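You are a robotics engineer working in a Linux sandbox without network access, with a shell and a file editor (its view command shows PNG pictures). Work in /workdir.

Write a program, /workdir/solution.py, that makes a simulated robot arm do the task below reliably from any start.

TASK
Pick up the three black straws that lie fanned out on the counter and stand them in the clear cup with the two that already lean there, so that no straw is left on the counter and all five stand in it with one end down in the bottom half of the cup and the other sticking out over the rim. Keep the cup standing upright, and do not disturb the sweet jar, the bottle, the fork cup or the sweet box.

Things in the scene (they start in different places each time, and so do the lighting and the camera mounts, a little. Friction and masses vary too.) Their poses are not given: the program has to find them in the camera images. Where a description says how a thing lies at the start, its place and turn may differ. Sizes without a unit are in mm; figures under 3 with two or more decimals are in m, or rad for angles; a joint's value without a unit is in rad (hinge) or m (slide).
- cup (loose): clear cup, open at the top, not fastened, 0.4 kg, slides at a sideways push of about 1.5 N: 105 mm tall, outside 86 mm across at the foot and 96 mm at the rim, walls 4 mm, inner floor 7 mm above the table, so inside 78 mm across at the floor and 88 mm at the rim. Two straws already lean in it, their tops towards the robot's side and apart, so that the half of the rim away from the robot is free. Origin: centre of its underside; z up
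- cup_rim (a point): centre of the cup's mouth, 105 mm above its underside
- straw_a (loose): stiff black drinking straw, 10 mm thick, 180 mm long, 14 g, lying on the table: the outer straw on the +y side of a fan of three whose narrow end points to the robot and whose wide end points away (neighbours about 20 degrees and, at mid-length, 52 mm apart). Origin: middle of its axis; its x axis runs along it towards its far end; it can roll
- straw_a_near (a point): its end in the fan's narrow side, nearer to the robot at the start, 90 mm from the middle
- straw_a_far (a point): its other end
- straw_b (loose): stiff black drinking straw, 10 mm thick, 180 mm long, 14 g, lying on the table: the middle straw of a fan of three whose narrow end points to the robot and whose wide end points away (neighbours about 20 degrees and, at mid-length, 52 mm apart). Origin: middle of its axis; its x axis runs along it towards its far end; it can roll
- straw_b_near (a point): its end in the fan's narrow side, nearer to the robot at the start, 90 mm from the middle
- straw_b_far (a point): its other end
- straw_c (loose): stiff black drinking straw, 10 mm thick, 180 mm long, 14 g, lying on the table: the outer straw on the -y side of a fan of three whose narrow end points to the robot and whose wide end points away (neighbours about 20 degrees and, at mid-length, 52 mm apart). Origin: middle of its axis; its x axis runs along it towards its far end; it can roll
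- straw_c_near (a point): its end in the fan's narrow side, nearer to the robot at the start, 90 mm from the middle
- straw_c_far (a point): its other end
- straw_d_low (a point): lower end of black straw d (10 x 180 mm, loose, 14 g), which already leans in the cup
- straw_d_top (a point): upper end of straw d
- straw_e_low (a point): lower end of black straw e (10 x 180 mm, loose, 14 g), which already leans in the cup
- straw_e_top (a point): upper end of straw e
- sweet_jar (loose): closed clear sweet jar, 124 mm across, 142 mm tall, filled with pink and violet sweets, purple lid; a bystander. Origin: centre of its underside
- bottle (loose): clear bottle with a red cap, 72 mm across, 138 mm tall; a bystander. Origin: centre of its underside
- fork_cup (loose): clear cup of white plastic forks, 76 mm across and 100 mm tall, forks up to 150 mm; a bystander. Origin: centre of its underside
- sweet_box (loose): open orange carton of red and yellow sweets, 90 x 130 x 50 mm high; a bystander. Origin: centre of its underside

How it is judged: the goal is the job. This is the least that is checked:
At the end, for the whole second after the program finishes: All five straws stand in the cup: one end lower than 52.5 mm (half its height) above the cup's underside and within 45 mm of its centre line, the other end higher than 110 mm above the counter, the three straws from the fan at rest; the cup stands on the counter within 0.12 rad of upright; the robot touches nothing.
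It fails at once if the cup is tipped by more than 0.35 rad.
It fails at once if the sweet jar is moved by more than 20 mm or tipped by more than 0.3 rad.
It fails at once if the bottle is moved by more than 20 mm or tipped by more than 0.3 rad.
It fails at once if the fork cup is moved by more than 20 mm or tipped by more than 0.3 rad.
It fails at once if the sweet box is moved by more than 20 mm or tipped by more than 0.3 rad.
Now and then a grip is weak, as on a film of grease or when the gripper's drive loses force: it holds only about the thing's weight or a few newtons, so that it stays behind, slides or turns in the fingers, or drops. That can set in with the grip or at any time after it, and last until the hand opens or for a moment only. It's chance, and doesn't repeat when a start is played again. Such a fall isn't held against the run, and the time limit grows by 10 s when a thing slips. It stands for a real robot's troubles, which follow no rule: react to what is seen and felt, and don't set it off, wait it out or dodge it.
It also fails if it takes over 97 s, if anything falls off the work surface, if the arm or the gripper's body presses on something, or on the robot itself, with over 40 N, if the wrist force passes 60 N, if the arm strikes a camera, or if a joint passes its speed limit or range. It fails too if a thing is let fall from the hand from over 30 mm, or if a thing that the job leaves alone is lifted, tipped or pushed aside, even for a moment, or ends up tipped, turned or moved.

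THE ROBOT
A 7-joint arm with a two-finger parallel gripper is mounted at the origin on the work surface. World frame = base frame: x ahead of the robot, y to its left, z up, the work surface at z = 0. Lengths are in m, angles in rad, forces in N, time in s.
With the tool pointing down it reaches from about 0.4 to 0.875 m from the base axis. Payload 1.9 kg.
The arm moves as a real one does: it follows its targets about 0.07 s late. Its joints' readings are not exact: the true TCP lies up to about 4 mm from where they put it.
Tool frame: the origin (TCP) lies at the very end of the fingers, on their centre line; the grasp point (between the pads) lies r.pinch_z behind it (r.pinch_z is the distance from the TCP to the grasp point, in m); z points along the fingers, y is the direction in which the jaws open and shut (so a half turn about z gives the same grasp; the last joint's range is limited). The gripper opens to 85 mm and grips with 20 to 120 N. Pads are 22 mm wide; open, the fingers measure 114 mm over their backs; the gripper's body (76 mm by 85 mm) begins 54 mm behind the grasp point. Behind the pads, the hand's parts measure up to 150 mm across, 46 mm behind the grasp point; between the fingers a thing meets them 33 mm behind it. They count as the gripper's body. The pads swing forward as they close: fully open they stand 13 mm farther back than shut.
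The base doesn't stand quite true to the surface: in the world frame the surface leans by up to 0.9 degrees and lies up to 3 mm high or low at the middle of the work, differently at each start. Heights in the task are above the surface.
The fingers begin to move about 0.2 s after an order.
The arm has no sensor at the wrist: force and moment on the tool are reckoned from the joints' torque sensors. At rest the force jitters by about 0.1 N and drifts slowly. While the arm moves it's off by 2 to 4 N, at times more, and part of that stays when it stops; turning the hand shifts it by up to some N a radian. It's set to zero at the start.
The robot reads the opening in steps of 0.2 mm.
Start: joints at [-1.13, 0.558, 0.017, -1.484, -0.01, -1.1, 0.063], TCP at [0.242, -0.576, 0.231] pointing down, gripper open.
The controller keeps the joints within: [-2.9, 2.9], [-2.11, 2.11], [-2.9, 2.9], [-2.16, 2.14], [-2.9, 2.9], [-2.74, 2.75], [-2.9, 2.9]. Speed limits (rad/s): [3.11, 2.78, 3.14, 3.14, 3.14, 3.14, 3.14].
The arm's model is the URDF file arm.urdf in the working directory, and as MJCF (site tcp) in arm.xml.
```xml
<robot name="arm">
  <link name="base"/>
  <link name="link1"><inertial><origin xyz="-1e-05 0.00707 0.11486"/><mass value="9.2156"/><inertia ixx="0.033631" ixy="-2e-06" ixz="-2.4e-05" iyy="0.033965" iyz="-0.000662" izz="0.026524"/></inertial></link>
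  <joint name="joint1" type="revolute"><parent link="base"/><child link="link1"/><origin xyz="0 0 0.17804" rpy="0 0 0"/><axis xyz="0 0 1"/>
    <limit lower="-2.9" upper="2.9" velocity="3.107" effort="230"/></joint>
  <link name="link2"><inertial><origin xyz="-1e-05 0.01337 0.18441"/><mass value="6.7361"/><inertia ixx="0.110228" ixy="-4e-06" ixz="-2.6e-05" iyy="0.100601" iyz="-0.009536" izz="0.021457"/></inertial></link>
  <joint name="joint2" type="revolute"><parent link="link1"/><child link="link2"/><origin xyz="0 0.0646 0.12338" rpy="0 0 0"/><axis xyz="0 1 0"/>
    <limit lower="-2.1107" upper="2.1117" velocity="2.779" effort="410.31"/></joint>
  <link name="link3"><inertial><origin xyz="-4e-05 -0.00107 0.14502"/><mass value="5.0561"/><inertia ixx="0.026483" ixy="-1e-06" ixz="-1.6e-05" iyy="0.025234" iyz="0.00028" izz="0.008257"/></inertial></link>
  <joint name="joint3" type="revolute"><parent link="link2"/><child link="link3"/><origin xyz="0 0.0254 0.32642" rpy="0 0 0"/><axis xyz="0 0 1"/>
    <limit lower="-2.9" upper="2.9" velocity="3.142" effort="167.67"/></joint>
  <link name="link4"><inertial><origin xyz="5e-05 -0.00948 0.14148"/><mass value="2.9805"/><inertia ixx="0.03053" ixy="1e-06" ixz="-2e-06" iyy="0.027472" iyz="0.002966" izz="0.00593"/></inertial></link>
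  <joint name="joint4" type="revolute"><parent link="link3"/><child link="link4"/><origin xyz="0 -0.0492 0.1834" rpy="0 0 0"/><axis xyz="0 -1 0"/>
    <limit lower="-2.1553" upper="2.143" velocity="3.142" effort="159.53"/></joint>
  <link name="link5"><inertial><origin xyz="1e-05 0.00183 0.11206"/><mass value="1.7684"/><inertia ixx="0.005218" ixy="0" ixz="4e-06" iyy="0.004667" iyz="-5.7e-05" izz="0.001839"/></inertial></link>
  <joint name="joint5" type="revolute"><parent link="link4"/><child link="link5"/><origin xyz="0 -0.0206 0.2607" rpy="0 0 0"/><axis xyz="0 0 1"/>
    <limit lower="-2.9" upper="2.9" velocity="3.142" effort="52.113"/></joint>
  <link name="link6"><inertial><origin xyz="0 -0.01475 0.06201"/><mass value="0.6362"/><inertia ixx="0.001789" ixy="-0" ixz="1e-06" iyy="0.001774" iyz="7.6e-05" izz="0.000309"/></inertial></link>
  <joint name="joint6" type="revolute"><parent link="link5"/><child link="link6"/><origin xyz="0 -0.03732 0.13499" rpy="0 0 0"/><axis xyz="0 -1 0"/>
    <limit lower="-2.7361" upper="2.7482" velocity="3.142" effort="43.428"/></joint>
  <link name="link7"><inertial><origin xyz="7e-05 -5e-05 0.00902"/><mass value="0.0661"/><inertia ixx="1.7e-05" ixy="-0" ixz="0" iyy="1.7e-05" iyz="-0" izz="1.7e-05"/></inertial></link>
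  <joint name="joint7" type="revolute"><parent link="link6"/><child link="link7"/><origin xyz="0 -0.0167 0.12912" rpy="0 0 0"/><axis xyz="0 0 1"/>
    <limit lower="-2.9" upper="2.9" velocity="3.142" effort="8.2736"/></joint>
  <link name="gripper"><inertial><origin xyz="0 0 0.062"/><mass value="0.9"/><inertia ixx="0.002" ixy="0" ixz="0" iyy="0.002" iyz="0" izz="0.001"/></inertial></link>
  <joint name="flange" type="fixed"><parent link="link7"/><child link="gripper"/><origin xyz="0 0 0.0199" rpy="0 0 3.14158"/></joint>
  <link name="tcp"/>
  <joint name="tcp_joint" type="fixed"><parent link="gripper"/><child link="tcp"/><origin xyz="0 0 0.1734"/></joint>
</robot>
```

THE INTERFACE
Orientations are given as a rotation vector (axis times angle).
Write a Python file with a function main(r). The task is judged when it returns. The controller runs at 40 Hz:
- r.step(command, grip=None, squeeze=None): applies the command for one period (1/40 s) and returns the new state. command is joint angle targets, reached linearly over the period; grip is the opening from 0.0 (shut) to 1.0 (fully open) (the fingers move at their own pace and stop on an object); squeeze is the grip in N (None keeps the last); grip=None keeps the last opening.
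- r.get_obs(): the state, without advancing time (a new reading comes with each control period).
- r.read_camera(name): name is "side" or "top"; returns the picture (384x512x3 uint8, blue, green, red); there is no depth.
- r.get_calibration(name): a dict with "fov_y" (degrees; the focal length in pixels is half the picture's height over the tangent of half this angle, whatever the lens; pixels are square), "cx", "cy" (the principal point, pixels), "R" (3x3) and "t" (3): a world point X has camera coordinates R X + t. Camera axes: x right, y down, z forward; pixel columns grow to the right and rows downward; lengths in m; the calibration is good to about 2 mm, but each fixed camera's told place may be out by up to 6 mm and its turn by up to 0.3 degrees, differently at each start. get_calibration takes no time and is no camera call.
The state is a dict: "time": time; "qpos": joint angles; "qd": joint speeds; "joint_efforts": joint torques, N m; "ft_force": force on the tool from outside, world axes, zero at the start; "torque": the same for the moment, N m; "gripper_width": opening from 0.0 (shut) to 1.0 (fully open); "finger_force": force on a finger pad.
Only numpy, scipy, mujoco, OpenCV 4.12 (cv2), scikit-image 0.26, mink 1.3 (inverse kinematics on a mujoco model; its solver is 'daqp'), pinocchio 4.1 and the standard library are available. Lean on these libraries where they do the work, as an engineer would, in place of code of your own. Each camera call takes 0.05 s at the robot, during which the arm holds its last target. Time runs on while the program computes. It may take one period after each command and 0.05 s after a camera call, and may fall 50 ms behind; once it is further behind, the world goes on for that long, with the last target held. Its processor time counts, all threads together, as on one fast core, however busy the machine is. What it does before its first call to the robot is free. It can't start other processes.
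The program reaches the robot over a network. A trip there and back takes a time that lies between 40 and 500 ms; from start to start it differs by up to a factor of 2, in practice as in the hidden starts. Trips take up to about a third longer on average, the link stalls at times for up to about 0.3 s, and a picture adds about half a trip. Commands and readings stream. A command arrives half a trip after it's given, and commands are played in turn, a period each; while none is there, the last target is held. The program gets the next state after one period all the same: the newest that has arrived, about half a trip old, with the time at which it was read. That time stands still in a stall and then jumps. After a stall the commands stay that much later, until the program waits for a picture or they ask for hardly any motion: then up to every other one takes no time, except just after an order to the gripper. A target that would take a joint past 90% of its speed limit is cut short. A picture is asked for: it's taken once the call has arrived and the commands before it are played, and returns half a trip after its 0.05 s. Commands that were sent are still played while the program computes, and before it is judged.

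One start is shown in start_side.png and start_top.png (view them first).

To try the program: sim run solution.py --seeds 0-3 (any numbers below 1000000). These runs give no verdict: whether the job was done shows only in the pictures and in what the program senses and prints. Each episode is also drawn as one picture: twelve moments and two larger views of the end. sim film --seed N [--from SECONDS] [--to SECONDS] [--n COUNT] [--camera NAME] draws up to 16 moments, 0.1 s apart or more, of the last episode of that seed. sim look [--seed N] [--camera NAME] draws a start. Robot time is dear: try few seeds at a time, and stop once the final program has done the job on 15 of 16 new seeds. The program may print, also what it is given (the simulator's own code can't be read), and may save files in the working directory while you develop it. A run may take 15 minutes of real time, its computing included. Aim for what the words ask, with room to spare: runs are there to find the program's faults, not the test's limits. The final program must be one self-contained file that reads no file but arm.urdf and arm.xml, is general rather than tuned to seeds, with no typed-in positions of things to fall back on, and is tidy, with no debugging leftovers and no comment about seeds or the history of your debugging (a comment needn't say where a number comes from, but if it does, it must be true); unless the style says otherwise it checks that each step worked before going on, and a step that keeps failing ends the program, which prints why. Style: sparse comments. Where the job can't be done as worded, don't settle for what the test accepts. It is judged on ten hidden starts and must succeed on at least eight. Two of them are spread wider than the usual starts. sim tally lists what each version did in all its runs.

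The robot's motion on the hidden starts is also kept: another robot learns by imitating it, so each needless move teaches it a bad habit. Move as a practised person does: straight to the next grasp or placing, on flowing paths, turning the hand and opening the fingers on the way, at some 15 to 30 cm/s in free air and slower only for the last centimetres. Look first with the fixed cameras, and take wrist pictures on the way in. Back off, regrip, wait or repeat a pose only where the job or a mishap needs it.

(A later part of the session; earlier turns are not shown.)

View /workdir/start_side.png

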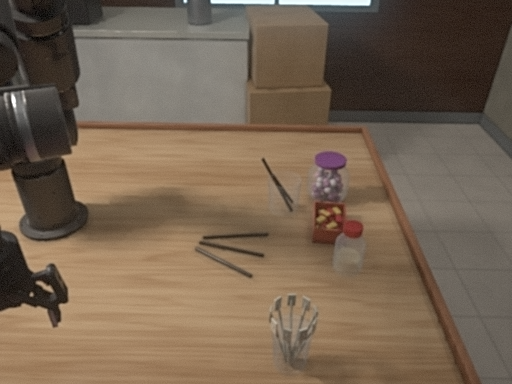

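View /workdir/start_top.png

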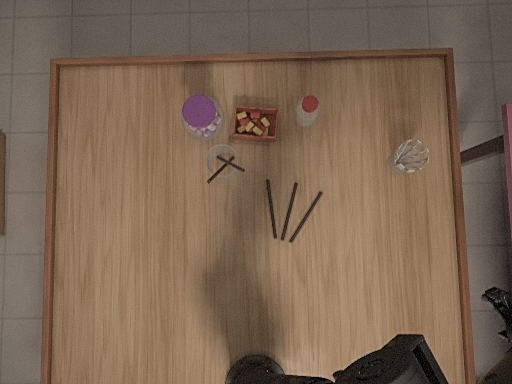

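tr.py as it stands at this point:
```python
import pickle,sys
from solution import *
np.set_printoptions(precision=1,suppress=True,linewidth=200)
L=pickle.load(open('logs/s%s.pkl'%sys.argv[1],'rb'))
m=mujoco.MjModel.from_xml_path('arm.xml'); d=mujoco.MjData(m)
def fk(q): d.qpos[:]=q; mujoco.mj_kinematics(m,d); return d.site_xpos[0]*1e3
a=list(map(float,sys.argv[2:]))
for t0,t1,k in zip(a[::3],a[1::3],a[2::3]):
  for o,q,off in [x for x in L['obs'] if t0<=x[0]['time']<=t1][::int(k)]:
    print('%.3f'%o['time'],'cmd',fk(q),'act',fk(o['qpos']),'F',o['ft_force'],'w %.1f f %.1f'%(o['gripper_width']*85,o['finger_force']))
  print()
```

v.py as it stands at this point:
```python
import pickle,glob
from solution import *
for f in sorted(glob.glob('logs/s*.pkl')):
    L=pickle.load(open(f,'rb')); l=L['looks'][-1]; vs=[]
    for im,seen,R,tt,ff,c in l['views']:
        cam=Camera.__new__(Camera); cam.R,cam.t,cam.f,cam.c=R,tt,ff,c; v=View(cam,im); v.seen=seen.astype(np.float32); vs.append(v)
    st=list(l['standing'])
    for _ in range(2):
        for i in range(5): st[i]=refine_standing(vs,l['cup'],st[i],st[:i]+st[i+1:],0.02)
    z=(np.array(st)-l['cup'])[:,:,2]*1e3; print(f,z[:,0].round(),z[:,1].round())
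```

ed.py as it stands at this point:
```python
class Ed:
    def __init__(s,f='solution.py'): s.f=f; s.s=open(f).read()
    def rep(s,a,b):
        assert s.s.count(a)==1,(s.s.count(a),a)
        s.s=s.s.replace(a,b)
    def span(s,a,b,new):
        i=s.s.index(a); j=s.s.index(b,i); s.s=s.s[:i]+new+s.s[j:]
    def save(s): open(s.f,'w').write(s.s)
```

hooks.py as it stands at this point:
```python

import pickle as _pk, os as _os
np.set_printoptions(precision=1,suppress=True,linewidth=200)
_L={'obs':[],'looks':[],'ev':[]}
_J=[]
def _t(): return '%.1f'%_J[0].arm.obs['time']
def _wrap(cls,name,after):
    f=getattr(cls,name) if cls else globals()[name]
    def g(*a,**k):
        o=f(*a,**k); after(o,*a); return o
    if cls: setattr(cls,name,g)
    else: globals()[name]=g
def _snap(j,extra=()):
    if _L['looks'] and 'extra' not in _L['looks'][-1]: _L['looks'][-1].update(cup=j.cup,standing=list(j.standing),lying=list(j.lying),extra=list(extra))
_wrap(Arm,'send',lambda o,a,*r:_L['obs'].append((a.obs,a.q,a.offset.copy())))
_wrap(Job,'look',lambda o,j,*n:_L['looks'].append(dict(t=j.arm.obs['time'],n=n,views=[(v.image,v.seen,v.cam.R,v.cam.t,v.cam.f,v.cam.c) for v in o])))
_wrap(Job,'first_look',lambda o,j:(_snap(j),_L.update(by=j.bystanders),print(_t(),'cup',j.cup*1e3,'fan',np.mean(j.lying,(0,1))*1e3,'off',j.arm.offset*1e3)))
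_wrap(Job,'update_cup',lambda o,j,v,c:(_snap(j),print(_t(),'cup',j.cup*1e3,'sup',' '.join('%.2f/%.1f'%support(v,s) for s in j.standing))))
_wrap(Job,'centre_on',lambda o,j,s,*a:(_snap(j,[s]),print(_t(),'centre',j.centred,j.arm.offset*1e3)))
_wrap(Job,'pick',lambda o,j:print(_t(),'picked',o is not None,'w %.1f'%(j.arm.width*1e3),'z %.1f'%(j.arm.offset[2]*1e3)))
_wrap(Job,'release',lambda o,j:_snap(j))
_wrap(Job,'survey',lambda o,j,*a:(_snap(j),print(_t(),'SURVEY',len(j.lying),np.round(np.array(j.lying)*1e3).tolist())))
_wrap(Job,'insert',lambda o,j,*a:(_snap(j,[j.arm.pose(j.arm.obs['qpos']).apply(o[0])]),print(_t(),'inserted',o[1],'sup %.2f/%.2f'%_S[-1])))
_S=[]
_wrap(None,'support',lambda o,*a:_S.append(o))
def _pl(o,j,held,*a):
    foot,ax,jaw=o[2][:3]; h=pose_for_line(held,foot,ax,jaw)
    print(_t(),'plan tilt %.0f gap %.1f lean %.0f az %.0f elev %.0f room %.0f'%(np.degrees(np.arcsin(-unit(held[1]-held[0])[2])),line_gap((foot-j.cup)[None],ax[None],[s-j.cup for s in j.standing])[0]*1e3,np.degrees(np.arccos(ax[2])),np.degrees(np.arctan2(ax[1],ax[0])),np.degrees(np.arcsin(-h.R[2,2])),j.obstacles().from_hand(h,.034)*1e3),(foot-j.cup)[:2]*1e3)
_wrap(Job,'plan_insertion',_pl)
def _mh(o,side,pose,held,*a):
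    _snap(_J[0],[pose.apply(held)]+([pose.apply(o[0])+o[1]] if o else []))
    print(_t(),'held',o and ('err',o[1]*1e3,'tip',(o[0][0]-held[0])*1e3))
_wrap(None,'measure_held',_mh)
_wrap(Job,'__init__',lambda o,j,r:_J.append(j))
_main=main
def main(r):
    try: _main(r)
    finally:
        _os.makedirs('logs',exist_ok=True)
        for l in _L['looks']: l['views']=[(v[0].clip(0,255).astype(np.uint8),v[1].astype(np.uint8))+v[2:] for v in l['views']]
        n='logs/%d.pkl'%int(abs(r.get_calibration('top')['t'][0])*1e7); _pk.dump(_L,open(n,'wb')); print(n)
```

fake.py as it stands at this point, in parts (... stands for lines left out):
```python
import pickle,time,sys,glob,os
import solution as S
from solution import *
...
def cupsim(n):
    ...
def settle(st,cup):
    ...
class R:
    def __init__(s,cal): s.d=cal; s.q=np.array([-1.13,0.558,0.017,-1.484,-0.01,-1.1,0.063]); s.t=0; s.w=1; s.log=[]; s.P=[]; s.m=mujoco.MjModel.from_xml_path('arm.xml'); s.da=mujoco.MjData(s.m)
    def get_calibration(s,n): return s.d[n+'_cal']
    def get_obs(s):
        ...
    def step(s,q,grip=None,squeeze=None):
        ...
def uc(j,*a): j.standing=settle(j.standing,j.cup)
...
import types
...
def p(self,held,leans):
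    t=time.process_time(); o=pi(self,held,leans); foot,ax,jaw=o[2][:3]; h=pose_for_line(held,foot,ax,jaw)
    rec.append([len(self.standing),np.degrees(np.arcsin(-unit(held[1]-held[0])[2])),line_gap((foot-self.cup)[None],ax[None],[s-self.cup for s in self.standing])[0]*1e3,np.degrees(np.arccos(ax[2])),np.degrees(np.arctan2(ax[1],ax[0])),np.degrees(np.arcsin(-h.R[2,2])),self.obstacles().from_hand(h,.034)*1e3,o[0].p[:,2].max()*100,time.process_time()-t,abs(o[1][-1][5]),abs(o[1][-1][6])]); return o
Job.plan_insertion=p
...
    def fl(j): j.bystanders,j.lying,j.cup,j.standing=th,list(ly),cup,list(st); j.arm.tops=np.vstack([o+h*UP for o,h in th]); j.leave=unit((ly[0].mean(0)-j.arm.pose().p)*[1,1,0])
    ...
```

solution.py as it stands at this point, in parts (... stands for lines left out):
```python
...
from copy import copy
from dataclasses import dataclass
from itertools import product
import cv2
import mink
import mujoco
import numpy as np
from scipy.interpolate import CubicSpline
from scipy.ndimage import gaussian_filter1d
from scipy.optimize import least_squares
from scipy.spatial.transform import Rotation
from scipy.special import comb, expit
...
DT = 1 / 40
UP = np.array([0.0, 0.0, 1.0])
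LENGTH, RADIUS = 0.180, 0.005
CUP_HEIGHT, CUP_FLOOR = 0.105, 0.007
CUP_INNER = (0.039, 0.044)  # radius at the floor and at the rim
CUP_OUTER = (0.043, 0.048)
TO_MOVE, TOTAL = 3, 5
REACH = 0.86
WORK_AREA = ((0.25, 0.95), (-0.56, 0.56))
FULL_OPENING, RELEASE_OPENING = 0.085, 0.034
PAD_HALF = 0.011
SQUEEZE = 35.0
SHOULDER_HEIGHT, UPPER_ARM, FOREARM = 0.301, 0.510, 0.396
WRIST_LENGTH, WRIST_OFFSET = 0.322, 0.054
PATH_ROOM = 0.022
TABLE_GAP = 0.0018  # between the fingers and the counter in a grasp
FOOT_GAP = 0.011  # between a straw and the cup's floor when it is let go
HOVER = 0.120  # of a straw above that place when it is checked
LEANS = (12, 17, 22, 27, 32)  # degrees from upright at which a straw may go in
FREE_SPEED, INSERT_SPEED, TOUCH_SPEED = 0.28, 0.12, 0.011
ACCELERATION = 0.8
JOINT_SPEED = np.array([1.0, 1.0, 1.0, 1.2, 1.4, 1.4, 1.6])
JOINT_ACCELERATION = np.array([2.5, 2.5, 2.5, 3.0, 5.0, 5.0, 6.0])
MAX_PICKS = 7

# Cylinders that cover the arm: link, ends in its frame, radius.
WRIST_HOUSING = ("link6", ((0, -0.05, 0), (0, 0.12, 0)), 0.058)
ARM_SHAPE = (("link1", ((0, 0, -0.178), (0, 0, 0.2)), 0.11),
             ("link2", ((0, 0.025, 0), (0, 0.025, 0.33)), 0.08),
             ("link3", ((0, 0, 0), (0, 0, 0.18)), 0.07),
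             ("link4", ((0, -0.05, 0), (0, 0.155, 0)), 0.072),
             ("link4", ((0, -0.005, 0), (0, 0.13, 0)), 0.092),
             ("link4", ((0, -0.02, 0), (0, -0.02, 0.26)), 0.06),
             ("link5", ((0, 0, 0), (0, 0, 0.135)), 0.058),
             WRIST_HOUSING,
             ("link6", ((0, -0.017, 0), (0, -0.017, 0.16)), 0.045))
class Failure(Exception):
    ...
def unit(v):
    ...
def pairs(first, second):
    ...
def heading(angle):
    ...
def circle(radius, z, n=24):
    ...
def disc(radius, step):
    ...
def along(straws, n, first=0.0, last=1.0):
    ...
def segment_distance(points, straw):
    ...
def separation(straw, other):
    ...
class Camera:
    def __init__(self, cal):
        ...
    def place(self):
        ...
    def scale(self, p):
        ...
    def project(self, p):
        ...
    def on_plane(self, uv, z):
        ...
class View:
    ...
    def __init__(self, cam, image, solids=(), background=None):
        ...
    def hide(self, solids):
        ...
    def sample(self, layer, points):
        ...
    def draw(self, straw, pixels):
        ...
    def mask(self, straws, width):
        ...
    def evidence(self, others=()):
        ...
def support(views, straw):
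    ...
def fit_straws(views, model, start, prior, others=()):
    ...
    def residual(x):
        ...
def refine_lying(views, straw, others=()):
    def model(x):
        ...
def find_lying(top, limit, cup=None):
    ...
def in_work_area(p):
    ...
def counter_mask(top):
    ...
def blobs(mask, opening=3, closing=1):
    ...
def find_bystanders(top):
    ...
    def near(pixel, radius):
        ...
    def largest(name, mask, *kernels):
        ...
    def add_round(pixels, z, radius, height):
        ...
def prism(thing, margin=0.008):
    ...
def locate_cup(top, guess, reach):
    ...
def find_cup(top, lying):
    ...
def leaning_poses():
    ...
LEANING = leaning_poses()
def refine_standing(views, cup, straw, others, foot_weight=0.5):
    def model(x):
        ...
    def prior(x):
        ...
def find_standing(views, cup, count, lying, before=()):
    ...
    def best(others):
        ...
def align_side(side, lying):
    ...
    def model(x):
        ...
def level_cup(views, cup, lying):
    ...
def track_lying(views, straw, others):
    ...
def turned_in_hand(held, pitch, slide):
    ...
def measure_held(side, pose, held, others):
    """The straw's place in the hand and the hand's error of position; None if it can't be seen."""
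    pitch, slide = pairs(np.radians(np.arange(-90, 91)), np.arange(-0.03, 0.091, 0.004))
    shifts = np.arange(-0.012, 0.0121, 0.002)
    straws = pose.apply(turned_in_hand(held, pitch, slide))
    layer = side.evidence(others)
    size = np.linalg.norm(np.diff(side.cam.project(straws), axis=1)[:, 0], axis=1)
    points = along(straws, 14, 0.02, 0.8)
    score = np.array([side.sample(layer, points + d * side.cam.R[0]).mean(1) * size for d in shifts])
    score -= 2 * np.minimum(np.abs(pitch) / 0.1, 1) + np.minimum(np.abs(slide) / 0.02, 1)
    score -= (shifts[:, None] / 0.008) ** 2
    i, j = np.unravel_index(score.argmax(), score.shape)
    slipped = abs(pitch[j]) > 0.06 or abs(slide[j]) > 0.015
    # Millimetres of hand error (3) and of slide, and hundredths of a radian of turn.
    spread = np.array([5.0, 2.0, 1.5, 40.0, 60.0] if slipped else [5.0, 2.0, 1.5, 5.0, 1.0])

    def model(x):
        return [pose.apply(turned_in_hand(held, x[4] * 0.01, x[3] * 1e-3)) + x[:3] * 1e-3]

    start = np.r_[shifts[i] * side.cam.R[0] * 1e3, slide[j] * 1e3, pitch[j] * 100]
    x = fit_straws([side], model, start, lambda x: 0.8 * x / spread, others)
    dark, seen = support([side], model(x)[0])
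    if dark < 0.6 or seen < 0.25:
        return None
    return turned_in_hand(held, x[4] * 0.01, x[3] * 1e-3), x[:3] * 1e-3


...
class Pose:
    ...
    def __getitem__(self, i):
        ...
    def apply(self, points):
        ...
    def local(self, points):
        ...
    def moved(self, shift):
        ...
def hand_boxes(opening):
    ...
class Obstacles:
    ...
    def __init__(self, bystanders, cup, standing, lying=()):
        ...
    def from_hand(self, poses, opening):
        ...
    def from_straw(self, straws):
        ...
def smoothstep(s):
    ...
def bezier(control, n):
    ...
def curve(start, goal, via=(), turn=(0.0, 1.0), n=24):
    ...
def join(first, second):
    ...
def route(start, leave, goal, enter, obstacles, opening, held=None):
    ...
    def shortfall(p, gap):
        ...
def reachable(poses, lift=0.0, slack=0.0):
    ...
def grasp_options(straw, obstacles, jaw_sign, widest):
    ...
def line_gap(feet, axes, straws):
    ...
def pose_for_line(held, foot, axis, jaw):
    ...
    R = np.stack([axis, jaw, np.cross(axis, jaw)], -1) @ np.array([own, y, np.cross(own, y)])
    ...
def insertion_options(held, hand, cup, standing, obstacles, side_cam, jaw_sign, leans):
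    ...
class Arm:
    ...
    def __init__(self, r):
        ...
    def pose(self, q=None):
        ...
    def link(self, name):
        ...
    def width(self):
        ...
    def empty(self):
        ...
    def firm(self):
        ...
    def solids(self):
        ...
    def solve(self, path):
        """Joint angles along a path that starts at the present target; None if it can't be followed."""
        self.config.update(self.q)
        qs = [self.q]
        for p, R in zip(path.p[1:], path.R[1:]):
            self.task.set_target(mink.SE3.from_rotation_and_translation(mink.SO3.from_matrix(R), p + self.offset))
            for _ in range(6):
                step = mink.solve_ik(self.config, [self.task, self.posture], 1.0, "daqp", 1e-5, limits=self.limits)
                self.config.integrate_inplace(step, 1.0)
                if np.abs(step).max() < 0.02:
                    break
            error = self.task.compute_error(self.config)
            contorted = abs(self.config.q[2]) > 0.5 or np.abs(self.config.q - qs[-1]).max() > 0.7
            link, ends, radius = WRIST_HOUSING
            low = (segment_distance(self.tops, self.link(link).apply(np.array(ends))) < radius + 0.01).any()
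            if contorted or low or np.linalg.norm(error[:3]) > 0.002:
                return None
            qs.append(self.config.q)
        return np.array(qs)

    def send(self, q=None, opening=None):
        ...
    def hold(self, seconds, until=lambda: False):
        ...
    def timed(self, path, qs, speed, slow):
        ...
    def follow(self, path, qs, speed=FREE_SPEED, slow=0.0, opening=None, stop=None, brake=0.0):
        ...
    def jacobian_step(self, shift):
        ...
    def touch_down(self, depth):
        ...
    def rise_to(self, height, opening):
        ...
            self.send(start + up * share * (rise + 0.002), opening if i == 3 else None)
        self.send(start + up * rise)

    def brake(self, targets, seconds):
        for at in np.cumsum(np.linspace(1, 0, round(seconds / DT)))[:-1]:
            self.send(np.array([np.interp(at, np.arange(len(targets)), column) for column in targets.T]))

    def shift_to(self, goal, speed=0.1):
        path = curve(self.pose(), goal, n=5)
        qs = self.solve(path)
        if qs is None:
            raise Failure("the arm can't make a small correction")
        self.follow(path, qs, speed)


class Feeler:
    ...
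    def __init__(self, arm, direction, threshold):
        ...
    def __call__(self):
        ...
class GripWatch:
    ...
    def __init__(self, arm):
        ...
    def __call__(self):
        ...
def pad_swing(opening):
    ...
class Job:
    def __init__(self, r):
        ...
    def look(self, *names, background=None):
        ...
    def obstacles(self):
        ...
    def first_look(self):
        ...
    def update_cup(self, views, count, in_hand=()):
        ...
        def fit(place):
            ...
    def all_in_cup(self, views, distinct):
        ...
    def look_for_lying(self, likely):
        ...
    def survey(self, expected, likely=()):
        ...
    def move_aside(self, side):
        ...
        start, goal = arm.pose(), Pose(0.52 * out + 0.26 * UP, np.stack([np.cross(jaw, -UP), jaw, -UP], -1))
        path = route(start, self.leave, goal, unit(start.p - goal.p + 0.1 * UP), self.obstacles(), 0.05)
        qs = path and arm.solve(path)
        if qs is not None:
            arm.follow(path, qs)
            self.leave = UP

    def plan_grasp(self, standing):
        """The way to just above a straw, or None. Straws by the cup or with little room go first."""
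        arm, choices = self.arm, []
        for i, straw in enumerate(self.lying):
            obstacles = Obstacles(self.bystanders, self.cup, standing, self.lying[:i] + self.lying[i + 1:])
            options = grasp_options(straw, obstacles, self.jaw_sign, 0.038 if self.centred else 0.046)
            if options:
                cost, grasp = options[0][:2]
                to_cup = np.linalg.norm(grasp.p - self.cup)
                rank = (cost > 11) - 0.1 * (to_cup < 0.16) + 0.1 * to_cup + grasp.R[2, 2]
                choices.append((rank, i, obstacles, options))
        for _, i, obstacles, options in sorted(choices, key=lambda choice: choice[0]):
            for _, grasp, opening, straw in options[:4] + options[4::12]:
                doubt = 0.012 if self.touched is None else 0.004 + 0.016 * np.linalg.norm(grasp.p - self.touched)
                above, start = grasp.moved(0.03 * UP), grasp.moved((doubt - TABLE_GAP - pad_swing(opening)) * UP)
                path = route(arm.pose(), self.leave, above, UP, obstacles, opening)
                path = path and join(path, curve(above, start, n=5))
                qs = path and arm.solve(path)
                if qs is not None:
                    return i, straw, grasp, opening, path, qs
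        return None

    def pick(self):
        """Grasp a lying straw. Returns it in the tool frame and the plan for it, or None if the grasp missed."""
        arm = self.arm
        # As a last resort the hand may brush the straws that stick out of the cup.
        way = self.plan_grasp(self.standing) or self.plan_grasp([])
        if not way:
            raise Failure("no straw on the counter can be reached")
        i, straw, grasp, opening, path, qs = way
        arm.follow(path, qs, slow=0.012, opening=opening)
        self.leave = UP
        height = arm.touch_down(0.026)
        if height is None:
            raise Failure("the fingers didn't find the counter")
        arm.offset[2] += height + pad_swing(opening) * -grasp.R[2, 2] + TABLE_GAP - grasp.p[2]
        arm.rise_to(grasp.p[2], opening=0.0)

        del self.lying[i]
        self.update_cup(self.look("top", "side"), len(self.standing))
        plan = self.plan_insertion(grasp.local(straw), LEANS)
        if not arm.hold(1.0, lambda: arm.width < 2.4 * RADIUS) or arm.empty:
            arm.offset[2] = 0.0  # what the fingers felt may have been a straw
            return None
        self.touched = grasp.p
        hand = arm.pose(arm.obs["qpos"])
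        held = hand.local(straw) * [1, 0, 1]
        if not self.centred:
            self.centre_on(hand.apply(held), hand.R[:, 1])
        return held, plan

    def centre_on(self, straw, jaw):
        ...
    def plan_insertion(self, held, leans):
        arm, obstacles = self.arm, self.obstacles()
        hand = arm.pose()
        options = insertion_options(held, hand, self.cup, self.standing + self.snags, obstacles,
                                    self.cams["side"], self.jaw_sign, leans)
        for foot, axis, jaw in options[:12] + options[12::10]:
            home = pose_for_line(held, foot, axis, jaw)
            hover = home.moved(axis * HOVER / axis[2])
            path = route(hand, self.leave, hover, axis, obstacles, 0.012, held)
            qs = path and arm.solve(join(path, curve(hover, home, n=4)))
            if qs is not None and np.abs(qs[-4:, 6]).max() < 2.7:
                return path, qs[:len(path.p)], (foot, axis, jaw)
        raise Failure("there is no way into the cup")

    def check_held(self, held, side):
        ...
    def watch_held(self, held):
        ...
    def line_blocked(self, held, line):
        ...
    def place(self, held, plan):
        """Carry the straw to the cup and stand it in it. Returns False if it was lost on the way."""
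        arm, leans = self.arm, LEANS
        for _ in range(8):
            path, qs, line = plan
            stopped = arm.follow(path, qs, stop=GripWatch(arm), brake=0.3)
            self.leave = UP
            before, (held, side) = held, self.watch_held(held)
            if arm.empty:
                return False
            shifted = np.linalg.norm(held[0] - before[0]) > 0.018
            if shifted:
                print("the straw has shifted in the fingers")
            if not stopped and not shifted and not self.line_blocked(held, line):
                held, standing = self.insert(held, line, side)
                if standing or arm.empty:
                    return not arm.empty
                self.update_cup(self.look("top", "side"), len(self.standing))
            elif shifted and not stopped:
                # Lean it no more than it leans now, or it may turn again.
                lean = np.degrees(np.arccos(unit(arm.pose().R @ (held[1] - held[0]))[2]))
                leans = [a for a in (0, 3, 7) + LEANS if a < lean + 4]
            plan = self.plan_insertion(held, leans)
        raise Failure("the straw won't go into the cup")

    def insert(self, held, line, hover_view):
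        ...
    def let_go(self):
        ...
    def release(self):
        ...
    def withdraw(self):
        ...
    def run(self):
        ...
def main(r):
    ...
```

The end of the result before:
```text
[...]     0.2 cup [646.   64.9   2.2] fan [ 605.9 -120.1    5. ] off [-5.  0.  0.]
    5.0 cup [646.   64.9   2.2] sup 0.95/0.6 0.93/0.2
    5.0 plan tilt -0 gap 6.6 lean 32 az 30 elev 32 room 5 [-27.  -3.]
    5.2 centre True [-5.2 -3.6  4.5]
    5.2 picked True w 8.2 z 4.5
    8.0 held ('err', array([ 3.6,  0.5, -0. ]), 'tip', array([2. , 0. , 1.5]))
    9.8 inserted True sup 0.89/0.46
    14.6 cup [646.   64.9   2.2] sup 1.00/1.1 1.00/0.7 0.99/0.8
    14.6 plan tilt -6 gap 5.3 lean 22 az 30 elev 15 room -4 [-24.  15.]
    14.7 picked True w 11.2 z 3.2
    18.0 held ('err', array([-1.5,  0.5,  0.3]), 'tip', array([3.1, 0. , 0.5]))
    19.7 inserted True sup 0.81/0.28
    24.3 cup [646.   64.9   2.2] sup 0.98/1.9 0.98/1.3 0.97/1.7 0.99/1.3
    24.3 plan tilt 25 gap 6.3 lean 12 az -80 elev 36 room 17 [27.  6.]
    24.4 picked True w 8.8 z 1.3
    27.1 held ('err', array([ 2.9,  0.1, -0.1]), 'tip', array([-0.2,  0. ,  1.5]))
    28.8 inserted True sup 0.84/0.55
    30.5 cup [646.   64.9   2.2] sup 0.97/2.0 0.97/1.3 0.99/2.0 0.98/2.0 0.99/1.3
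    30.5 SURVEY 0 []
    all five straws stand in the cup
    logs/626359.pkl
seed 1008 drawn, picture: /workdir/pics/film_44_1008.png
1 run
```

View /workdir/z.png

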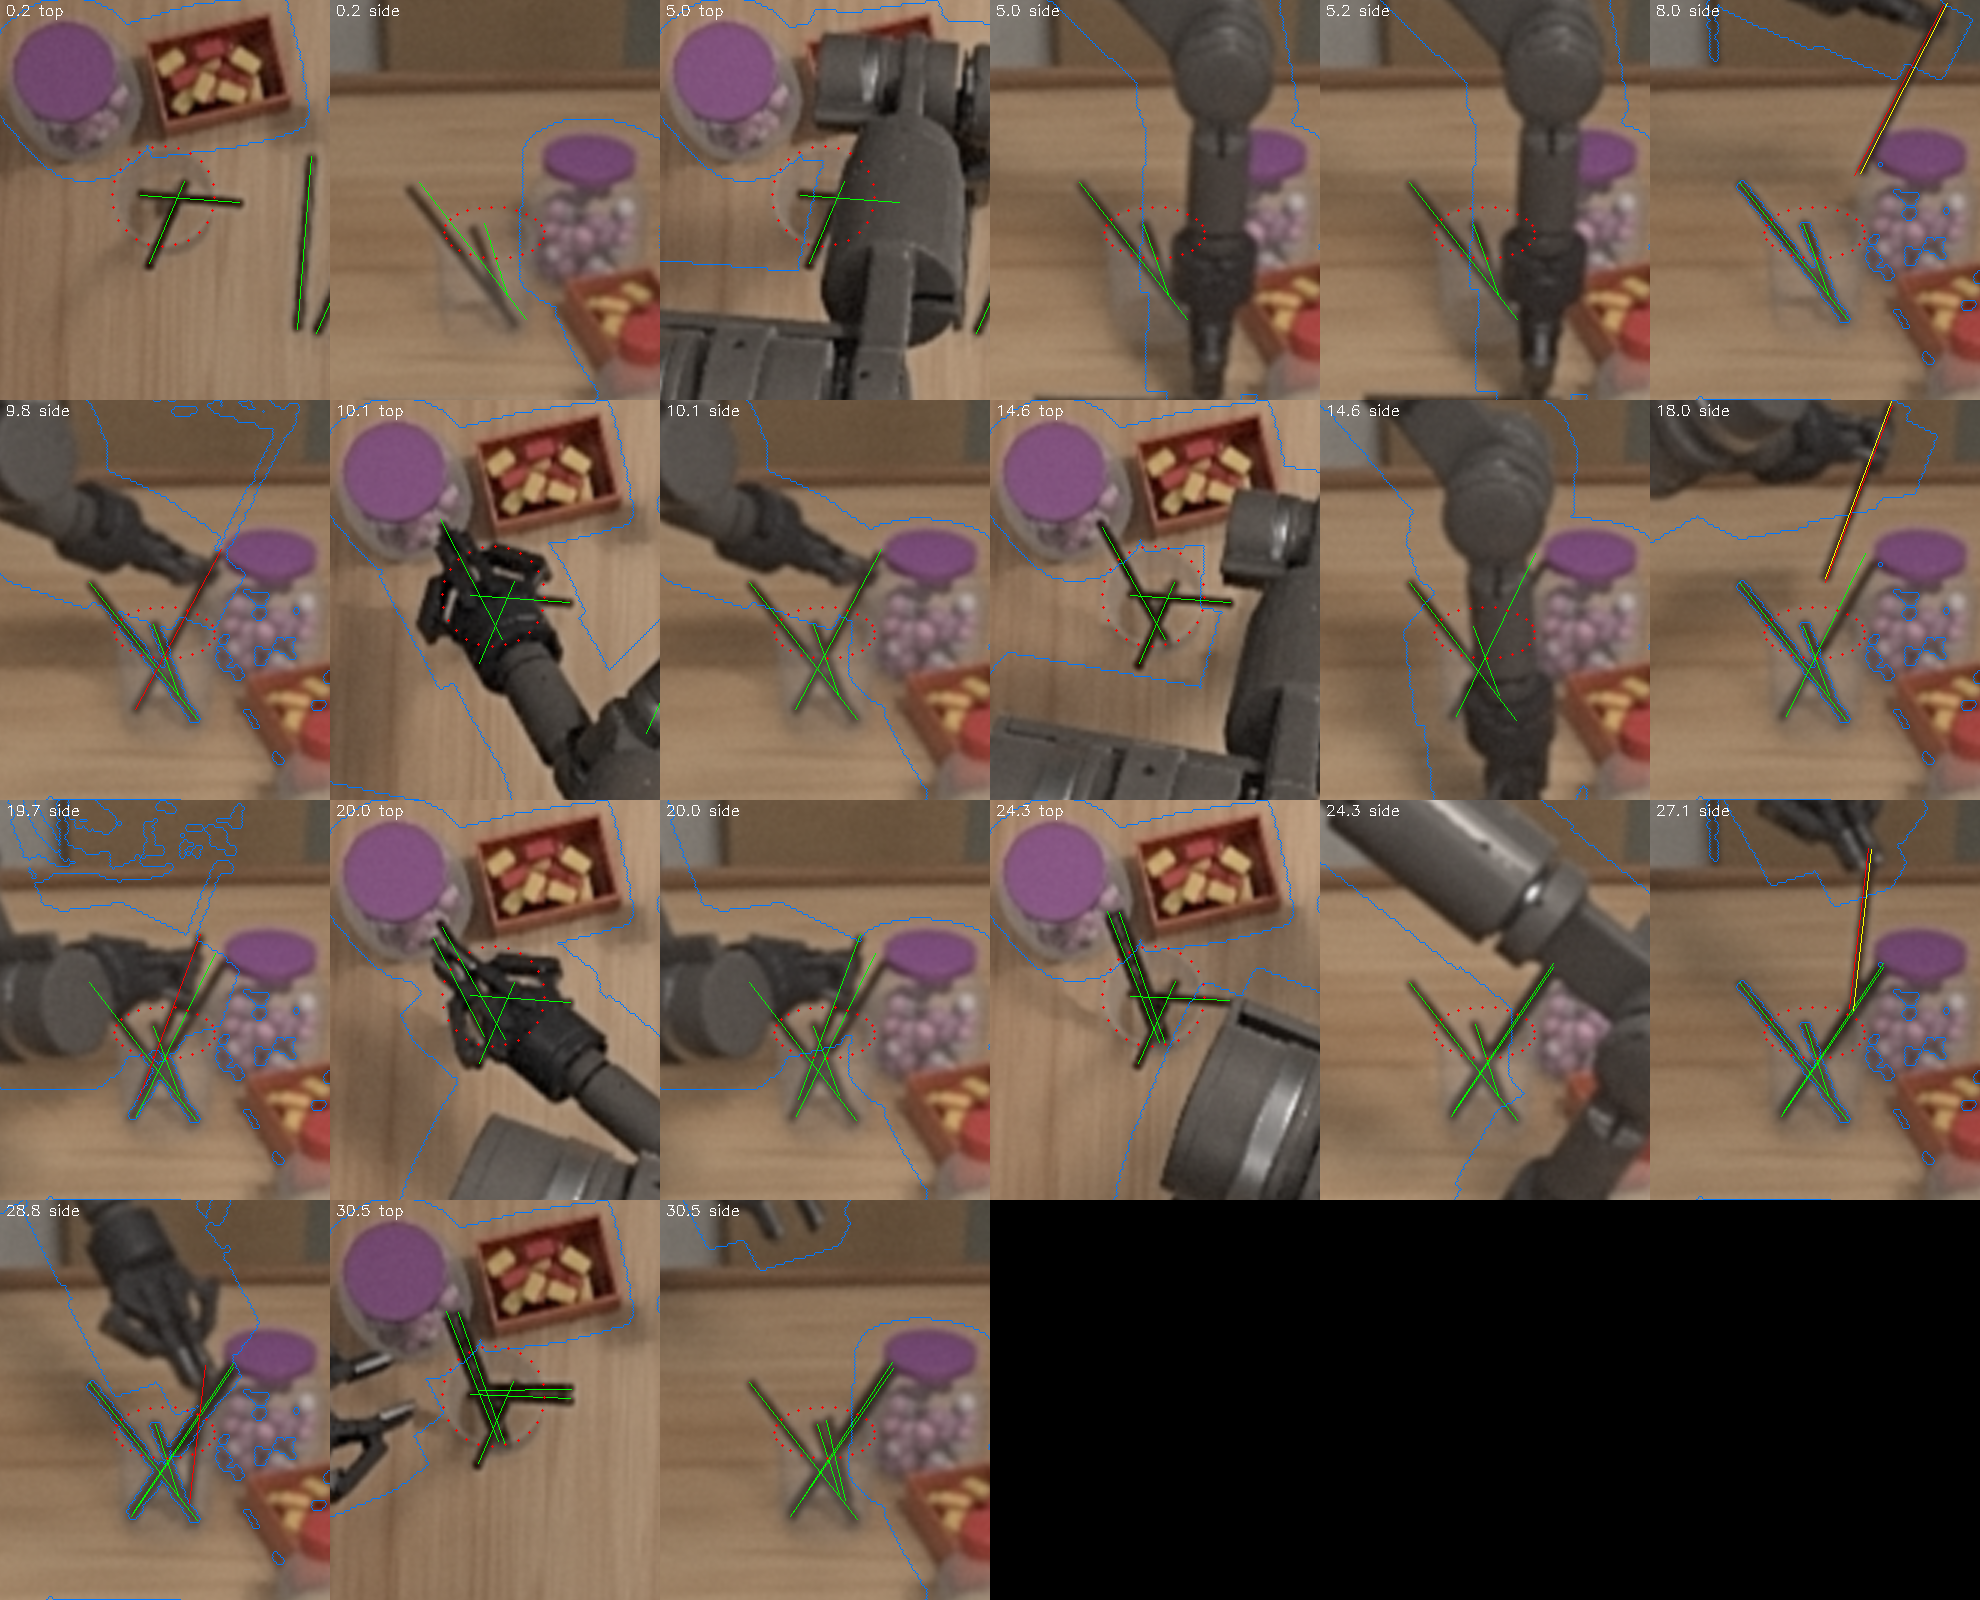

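```bash
cd /workdir; grep drawn b.txt | grep '1008\|1010\|1015'; cp $(grep 'seed 1008 drawn' b.txt | cut -d' ' -f5) z2.png; python3 tr.py 1008 18 19.8 3; sim film --seed 1010 --from 6 --to 22 --n 16
```

View /workdir/z2.png

```text
seed 1008 drawn, picture: /workdir/pics/film_42_1008.png
seed 1010 drawn, picture: /workdir/pics/film_42_1010.png
seed 1015 drawn, picture: /workdir/pics/film_42_1015.png
18.000 cmd [705.7 130.  283.5] act [701.8 132.6 282.5] F [-2.1 -0.1 -1. ] w 8.0 f 35.1
18.075 cmd [705.6 129.9 282.9] act [703.4 131.4 283.7] F [-0.3 -0.2 -1.5] w 8.0 f 35.1
18.150 cmd [705.3 129.5 279.5] act [704.2 130.7 284.3] F [-0.5 -0.3 -1.4] w 8.0 f 35.1
18.225 cmd [704.1 128.6 272.7] act [704.6 130.3 285. ] F [-1.  -0.4  0.2] w 8.0 f 35.1
18.300 cmd [701.9 127.1 264.3] act [705.2 130.  283.7] F [-0.8 -0.1  0.2] w 8.0 f 35.1
18.375 cmd [699.1 125.5 255.9] act [705.8 129.2 277.4] F [-1.   0.8 -0.2] w 8.0 f 35.1
18.450 cmd [696.2 123.8 247.5] act [704.6 127.4 267.1] F [-0.6 -0.5 -0.4] w 8.0 f 35.1
18.525 cmd [693.2 122.1 239.2] act [701.  125.5 255.9] F [-1.2 -2.  -1.3] w 8.0 f 35.1
18.600 cmd [690.3 120.4 230.8] act [698.  123.6 246.8] F [-1.4 -1.4 -1.4] w 8.0 f 35.1
18.675 cmd [687.4 118.7 222.5] act [695.2 121.7 238.6] F [-0.1 -0.7 -1.7] w 8.0 f 35.1
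18.750 cmd [684.5 117.1 214.2] act [692.3 120.  230.4] F [-1.2 -1.2 -1.6] w 8.0 f 35.1
18.825 cmd [681.6 115.4 205.8] act [689.2 118.3 221.9] F [ 0.1 -0.4 -1.5] w 8.0 f 35.1
18.900 cmd [678.6 113.7 197.5] act [685.8 116.6 213.1] F [-0.6 -0.8 -0.9] w 8.0 f 35.1
18.975 cmd [675.7 112.  189.1] act [682.3 114.9 204.1] F [-0.8 -0.7 -1.1] w 8.0 f 35.1
19.050 cmd [672.9 110.4 181. ] act [678.7 113.1 195.2] F [-0.9 -0.1 -0.7] w 8.0 f 35.1
19.125 cmd [670.7 109.1 174.8] act [675.4 111.4 186.4] F [-1.6 -0.4 -0.5] w 8.0 f 35.1
19.200 cmd [669.3 108.3 170.9] act [672.4 109.7 178.1] F [-0.5 -1.3 -2.2] w 8.0 f 35.1
19.275 cmd [668.1 107.6 167.4] act [670.1 108.4 171.8] F [-1.1 -1.3 -1.4] w 8.0 f 35.1
19.350 cmd [666.9 106.9 163.9] act [668.8 107.7 168.3] F [-1.4 -0.1 -0.8] w 8.0 f 35.1
19.425 cmd [665.9 106.3 161. ] act [667.8 107.2 166. ] F [ 0.1 -0.2 -1. ] w 8.0 f 35.1
19.500 cmd [665.5 106.1 159.9] act [666.7 106.6 163.3] F [-1.5 -0.4 -0.9] w 8.0 f 35.1

picture: /workdir/pics/part_0_1010.png
```

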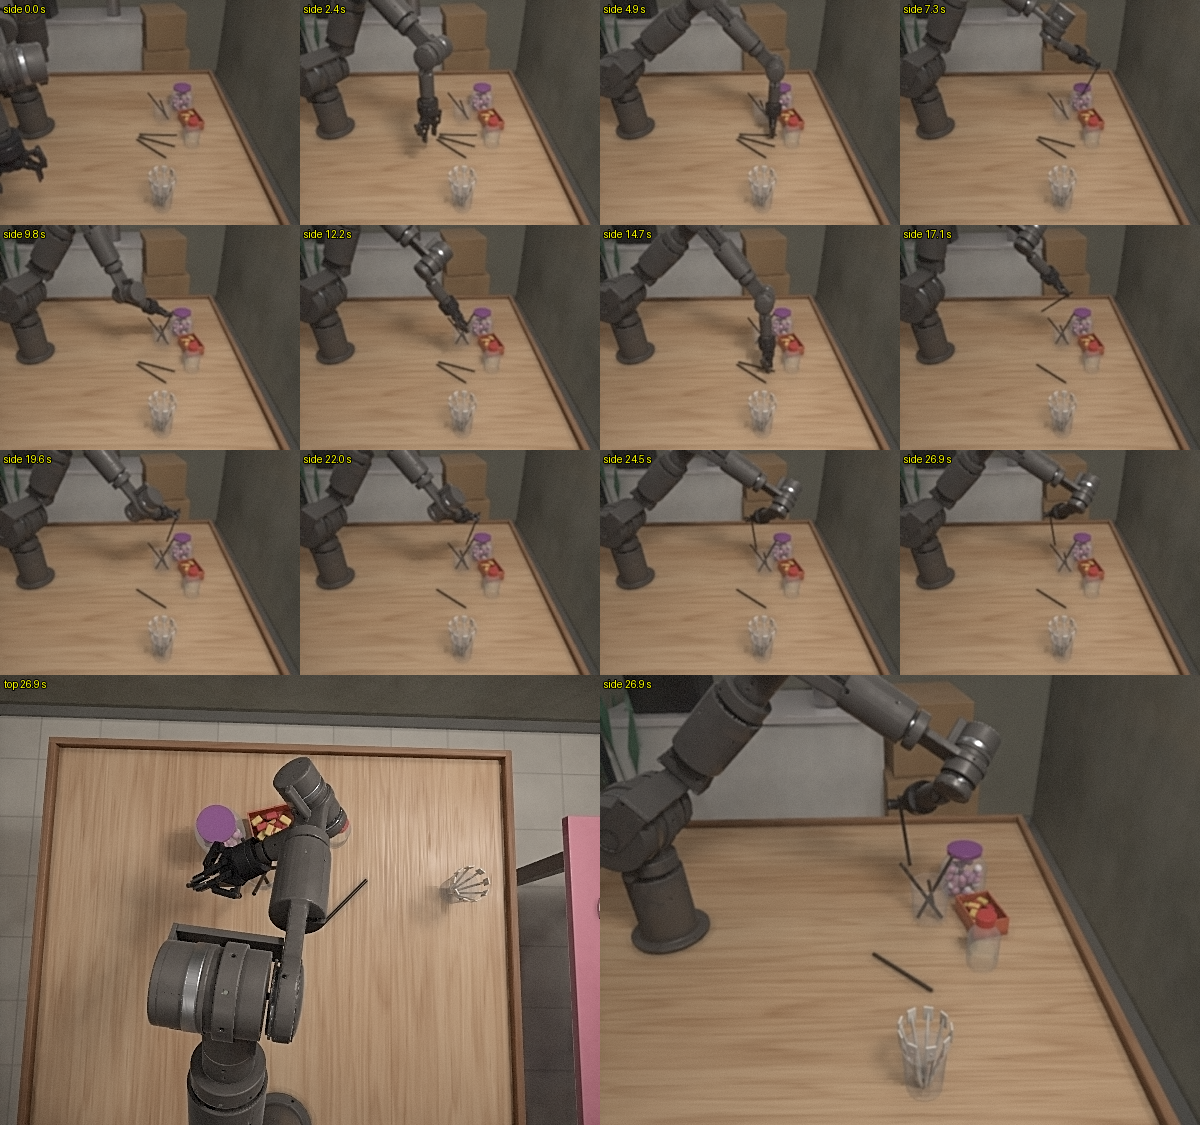

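```bash
cd /workdir; export OMP_NUM_THREADS=1 OPENBLAS_NUM_THREADS=1; cat > v.py <<'E'
import pickle,glob,types
from solution import *
np.set_printoptions(precision=0,suppress=True,linewidth=200)
r=types.SimpleNamespace(get_obs=lambda:dict(qpos=np.zeros(7),gripper_width=.1)); arm=Arm(r); A=[]
def cam_(v):
    cam=Camera.__new__(Camera); cam.R,cam.t,cam.f,cam.c=v[2:]; return cam
for s in (1008,1015,502,501,500,106,136,11,9,8,5):
    L=pickle.load(open('logs/s%s.pkl'%s,'rb')); v=L['looks'][0]['views'][1]; back=View(cam_(v),v[0])
    for l in L['looks']:
        if len(l.get('extra',[]))!=2: continue
        o=min(L['obs'],key=lambda o:abs(o[0]['time']-l['t']-.03)); arm.obs=o[0]; arm.offset=o[2]; v=l['views'][0]
        side=View(cam_(v),v[0],arm.solids(),back); pose=arm.pose(o[0]['qpos']); true=l['extra'][1]; held=pose.local(true); pose=pose.moved(pose.R[:,1]*held[0,1]); held=held*[1,0,1]; out=[]
        sgn=np.sign(pose.apply(turned_in_hand(held,.05,0.))[0,2]-true[0,2])
        for a in (2,4,6,9,15,30):
            f=measure_held(side,pose.moved(np.array([.002,.002,0])),turned_in_hand(held,sgn*np.radians(a),.002),l['standing']+l['lying'])
            if f is None: out.append(-1); continue
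            d=pose.moved(np.array([.002,.002,0])).apply(f[0])[0]+f[1]-true[0]; ax=unit(true[1]-true[0]); out.append(np.linalg.norm(d-ax*(d@ax))*1e3)
        print(s,'%.1f show %.2f'%(l['t'],abs(pose.R[:,1]@unit(true[0]-side.cam.place))),np.array(out))
E
python3 v.py
cat > fake3.py <<'E'
from fake import *
import collections
L=pickle.load(open('logs/s1008.pkl','rb')); l=L['looks'][0]; S2={'1008':(L['by'],l['lying'],l['cup'],l['standing'])}; S2.update(sc); C=collections.Counter()
for f,(th,ly,cup,st) in list(S2.items())[:30]:
  for k in (3,):
    def fl(j): j.bystanders,j.lying,j.cup,j.standing=th,list(ly),cup,list(st); j.arm.tops=np.vstack([o+h*UP for o,h in th]); j.leave=unit((ly[0].mean(0)-j.arm.pose().p)*[1,1,0])
    Job.first_look=fl; r=R(cal); j=Job(r); ev={'n':5}
    class F:
        def __init__(s,a,d,t): s.t=t; s.n=0; s.touched=False
        def __call__(s):
            s.n+=1; s.touched=s.t==5 and s.n==22 and len(j.standing)==k and ev['n']>0; ev['n']-=s.touched; return s.touched
    S.Feeler=F
    try: j.run(); C['ok']+=1
    except Failure as ex: C[str(ex)]+=1; print(f,ex,ev,j.arm.q)
print(C)
E
python3 fake3.py | grep -v "^the straw"
```

```text
1008 8.0 show 0.72 [1. 6. 6. 6. 6. 6.]
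1008 18.0 show 0.48 [ 2.  6. 10.  4.  4.  4.]
1008 27.1 show 0.46 [6. 2. 2. 2. 3. 4.]
1015 6.6 show 0.28 [3. 8. 0. 0. 0. 1.]
1015 8.4 show 0.56 [1. 4. 9. 9. 9. 9.]
1015 16.9 show 0.45 [2. 7. 1. 1. 1. 0.]
1015 25.4 show 0.81 [3. 2. 2. 2. 2. 2.]
502 9.5 show 0.65 [5. 1. 1. 1. 1. 1.]
502 20.1 show 0.74 [4. 7. 2. 2. 2. 2.]
502 29.5 show 0.41 [ 2. 11. 11. 11. 11. 10.]
501 9.4 show 0.65 [2. 4. 4. 4. 4. 4.]
501 18.7 show 0.54 [1. 3. 5. 2. 2. 2.]
501 28.3 show 0.60 [1. 2. 3. 3. 3. 3.]
500 7.7 show 0.84 [3. 2. 2. 2. 2. 2.]
500 16.9 show 0.74 [4. 6. 2. 2. 2. 2.]
500 26.1 show 0.79 [3. 2. 2. 2. 2. 2.]
106 8.5 show 0.32 [ 3.  7. 12.  1.  1.  1.]
106 17.8 show 0.29 [ 3.  7. 12.  3.  3.  3.]
106 26.8 show 0.61 [5. 2. 2. 2. 2. 2.]
136 8.3 show 0.34 [6. 9. 4. 4. 4. 3.]
136 17.6 show 0.58 [1. 3. 3. 3. 3. 3.]
136 26.1 show 0.85 [3. 2. 2. 2. 2. 2.]
11 9.4 show 0.17 [4. 1. 1. 1. 1. 1.]
11 18.3 show 0.27 [5. 8. 4. 4. 4. 4.]
11 26.9 show 0.72 [1. 2. 2. 2. 2. 2.]
11 28.0 show 0.68 [1. 3. 3. 3. 3. 3.]
9 7.5 show 0.85 [3. 3. 3. 3. 3. 2.]
9 8.9 show 0.84 [4. 6. 2. 2. 2. 2.]
9 18.6 show 0.69 [5. 3. 3. 3. 3. 3.]
9 28.2 show 0.62 [2. 2. 2. 2. 2. 2.]
8 8.6 show 0.67 [1. 4. 4. 4. 4. 4.]
8 17.0 show 0.21 [ 3.  7. 12. 19.  9.  8.]
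8 26.0 show 0.61 [1. 6. 4. 4. 4. 4.]
5 6.5 show 0.76 [1. 4. 2. 2. 2. 3.]
5 9.3 show 0.61 [1. 3. 3. 3. 3. 3.]
5 10.5 show 0.37 [2. 6. 3. 3. 3. 4.]
5 28.4 show 0.56 [5. 2. 2. 2. 2. 2.]
5 37.6 show 0.67 [5. 2. 2. 2. 2. 2.]
looks/t105.png no straw on the counter can be reached {'n': 0} [-0.04  1.28  0.   -1.05 -0.98 -1.89 -0.76]
looks/t123.png no straw on the counter can be reached {'n': 0} [ 0.06  0.94  0.   -1.3   0.62 -1.75 -2.47]
looks/t124.png no straw on the counter can be reached {'n': 0} [-0.1   0.88  0.   -1.39  0.67 -1.64 -2.69]
Counter({'ok': 27, 'no straw on the counter can be reached': 3})
```

```bash
cd /workdir; export OMP_NUM_THREADS=1 OPENBLAS_NUM_THREADS=1; cp solution.py v8.py; python3 - <<'E'
from ed import Ed
e=Ed()
e.span("    slipped = abs(pitch[j])","    dark, seen = support([side], model",'''
    # Millimetres of hand error (3) and of slide, and hundredths of a radian of turn.
    def model(x):
        return [pose.apply(turned_in_hand(held, x[4] * 0.01, x[3] * 1e-3)) + x[:3] * 1e-3]

    def fit(start, turn):
        spread = np.array([4.0, 2.0, 1.5, 40.0 if abs(slide[j]) > 0.02 else 4.0, turn])
        return fit_straws([side], model, start, lambda x: 0.8 * x / spread, others)

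    x = fit(np.r_[shifts[i] * side.cam.R[0] * 1e3, slide[j] * 1e3, pitch[j] * 100], 60.0)
    if abs(x[4]) < 3.5:
        x = fit(x, 1.2)
''')
e.rep("    def shift_to(",'''    def unwinding(self):
        """A move of the joints to a relaxed posture, high up and with the hand pointing down."""
        hand = self.pose()
        qs = np.linspace(self.q, [np.arctan2(hand.p[1], hand.p[0]), *RELAXED], 16)
        poses = [self.pose(q) for q in qs]
        return Pose(np.array([pose.p for pose in poses]), np.array([pose.R for pose in poses])), qs

    def shift_to(''')
e.rep("MAX_PICKS = 7\n","RELAXED = (0.3, 0.0, -1.6, 0.0, -1.24, 0.0)  # joints 2 to 7\nMAX_PICKS = 7\n")
e.rep('''        way = self.plan_grasp(self.standing) or self.plan_grasp([])
''','''        way = self.plan_grasp(self.standing) or (self.unwind() and self.plan_grasp(self.standing)) or self.plan_grasp([])
'''.replace("way = self.plan_grasp(self.standing) or (self.unwind() and self.plan_grasp(self.standing)) or self.plan_grasp([])","way = (self.plan_grasp(self.standing) or (self.unwind() and self.plan_grasp(self.standing))\n               or self.plan_grasp([]))"))
e.rep('''        raise Failure("there is no way into the cup")''','''        return None''')
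e.rep('''            path, qs, line = plan
''','''            plan = plan or (self.unwind(held) and self.plan_insertion(held, (0, 3, 7) + LEANS))
            if not plan:
                raise Failure("there is no way into the cup")
            path, qs, line = plan
''')
e.rep("    def plan_grasp(",'''    def unwind(self, held=None):
        """Get out of a cramped posture from which no path leads on. Returns whether that worked."""
        arm, obstacles = self.arm, self.obstacles()
        for _ in range(4):
            path, qs = arm.unwinding()
            gaps = [obstacles.from_hand(path, arm.width), path.p[:, 2] - 0.1]
            gaps += [] if held is None else [obstacles.from_straw(path.apply(held))]
            if np.min(gaps) > 0.01:
                arm.follow(path, qs)
                self.leave = -UP
                return True
            hand = arm.pose()
            path = curve(hand, hand.moved(0.08 * UP), [hand.p + 0.03 * self.leave], n=6)
            qs = arm.solve(path)
            if qs is None:
                break
            arm.follow(path, qs)
            self.leave = UP
        return False

    def plan_grasp(''')
e.save()
h=Ed('hooks.py'); h.rep("    foot,ax,jaw=o[2][:3]","    if not o: return print('NO PLAN')\n    foot,ax,jaw=o[2][:3]"); h.rep("_wrap(Job,'plan_insertion',_pl)","_wrap(Job,'plan_insertion',_pl)\n_wrap(Job,'unwind',lambda o,*a:print('UNWIND',o))"); h.save()
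f=Ed('fake.py'); f.rep("o=pi(self,held,leans); foot,ax","o=pi(self,held,leans)\n    if not o: return o\n    foot,ax"); f.save()
E
sed -i 's/for a in (2,4,6/for a in (0,2,4,6/; s/^        print(s,.*/        A.append(out)/' v.py; echo 'print(np.percentile(A,[50,90,100],axis=0))' >> v.py; python3 v.py & (sed 's/^from solution/from v8/' v.py > v_.py; python3 v_.py > old.txt) & python3 fake3.py | grep -v "^the straw"; wait; echo old; cat old.txt
cat > fake4.py <<'E'
from fake import *
import collections
C=collections.Counter(); pin=Job.plan_insertion; pg=Job.plan_grasp
for n,(f,(th,ly,cup,st)) in enumerate(list(sc.items())):
    def fl(j): j.bystanders,j.lying,j.cup,j.standing=th,list(ly),cup,list(st); j.arm.tops=np.vstack([o+h*UP for o,h in th]); j.leave=unit((ly[0].mean(0)-j.arm.pose().p)*[1,1,0])
    Job.first_look=fl; r=R(cal); j=Job(r); ev={'a':1,'b':1,'c':1}
    def lb(j,*a):
        if len(j.standing)==3 and ev['a']: ev['a']=0; ev['p']=1; return True
    def p2(j,*a): return None if ev.pop('p',0) else pin(j,*a)
    def g2(j,*a):
        if len(j.standing)==4 and ev['b']: ev['b']=0; return None
        return pg(j,*a)
    Job.line_blocked=lb; Job.plan_insertion=p2; Job.plan_grasp=g2
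    try: j.run(); C['ok']+=1
    except Failure as ex: C[str(ex)]+=1; print(f,ex,ev,j.arm.q)
print(C,r.t)
E
python3 fake4.py
```

```text
[[ 2.  2.  2.  2.  2.  2.  2.]
 [ 3.  5.  5.  5.  5.  5.  5.]
 [11. 11. 11. 11. 11. 11. 10.]]
Counter({'ok': 30})
old
[[ 2.  3.  3.  3.  2.  2.  2.]
 [ 3.  5.  8. 10.  5.  5.  5.]
 [ 3.  6. 11. 12. 19. 11. 10.]]
looks/t136.png there is no way into the cup {'a': 0, 'b': 0, 'c': 1} [ 0.18  0.3   0.   -1.6  -0.   -1.24  0.  ]
Counter({'ok': 51, 'there is no way into the cup': 1}) 32.8999999999992
```

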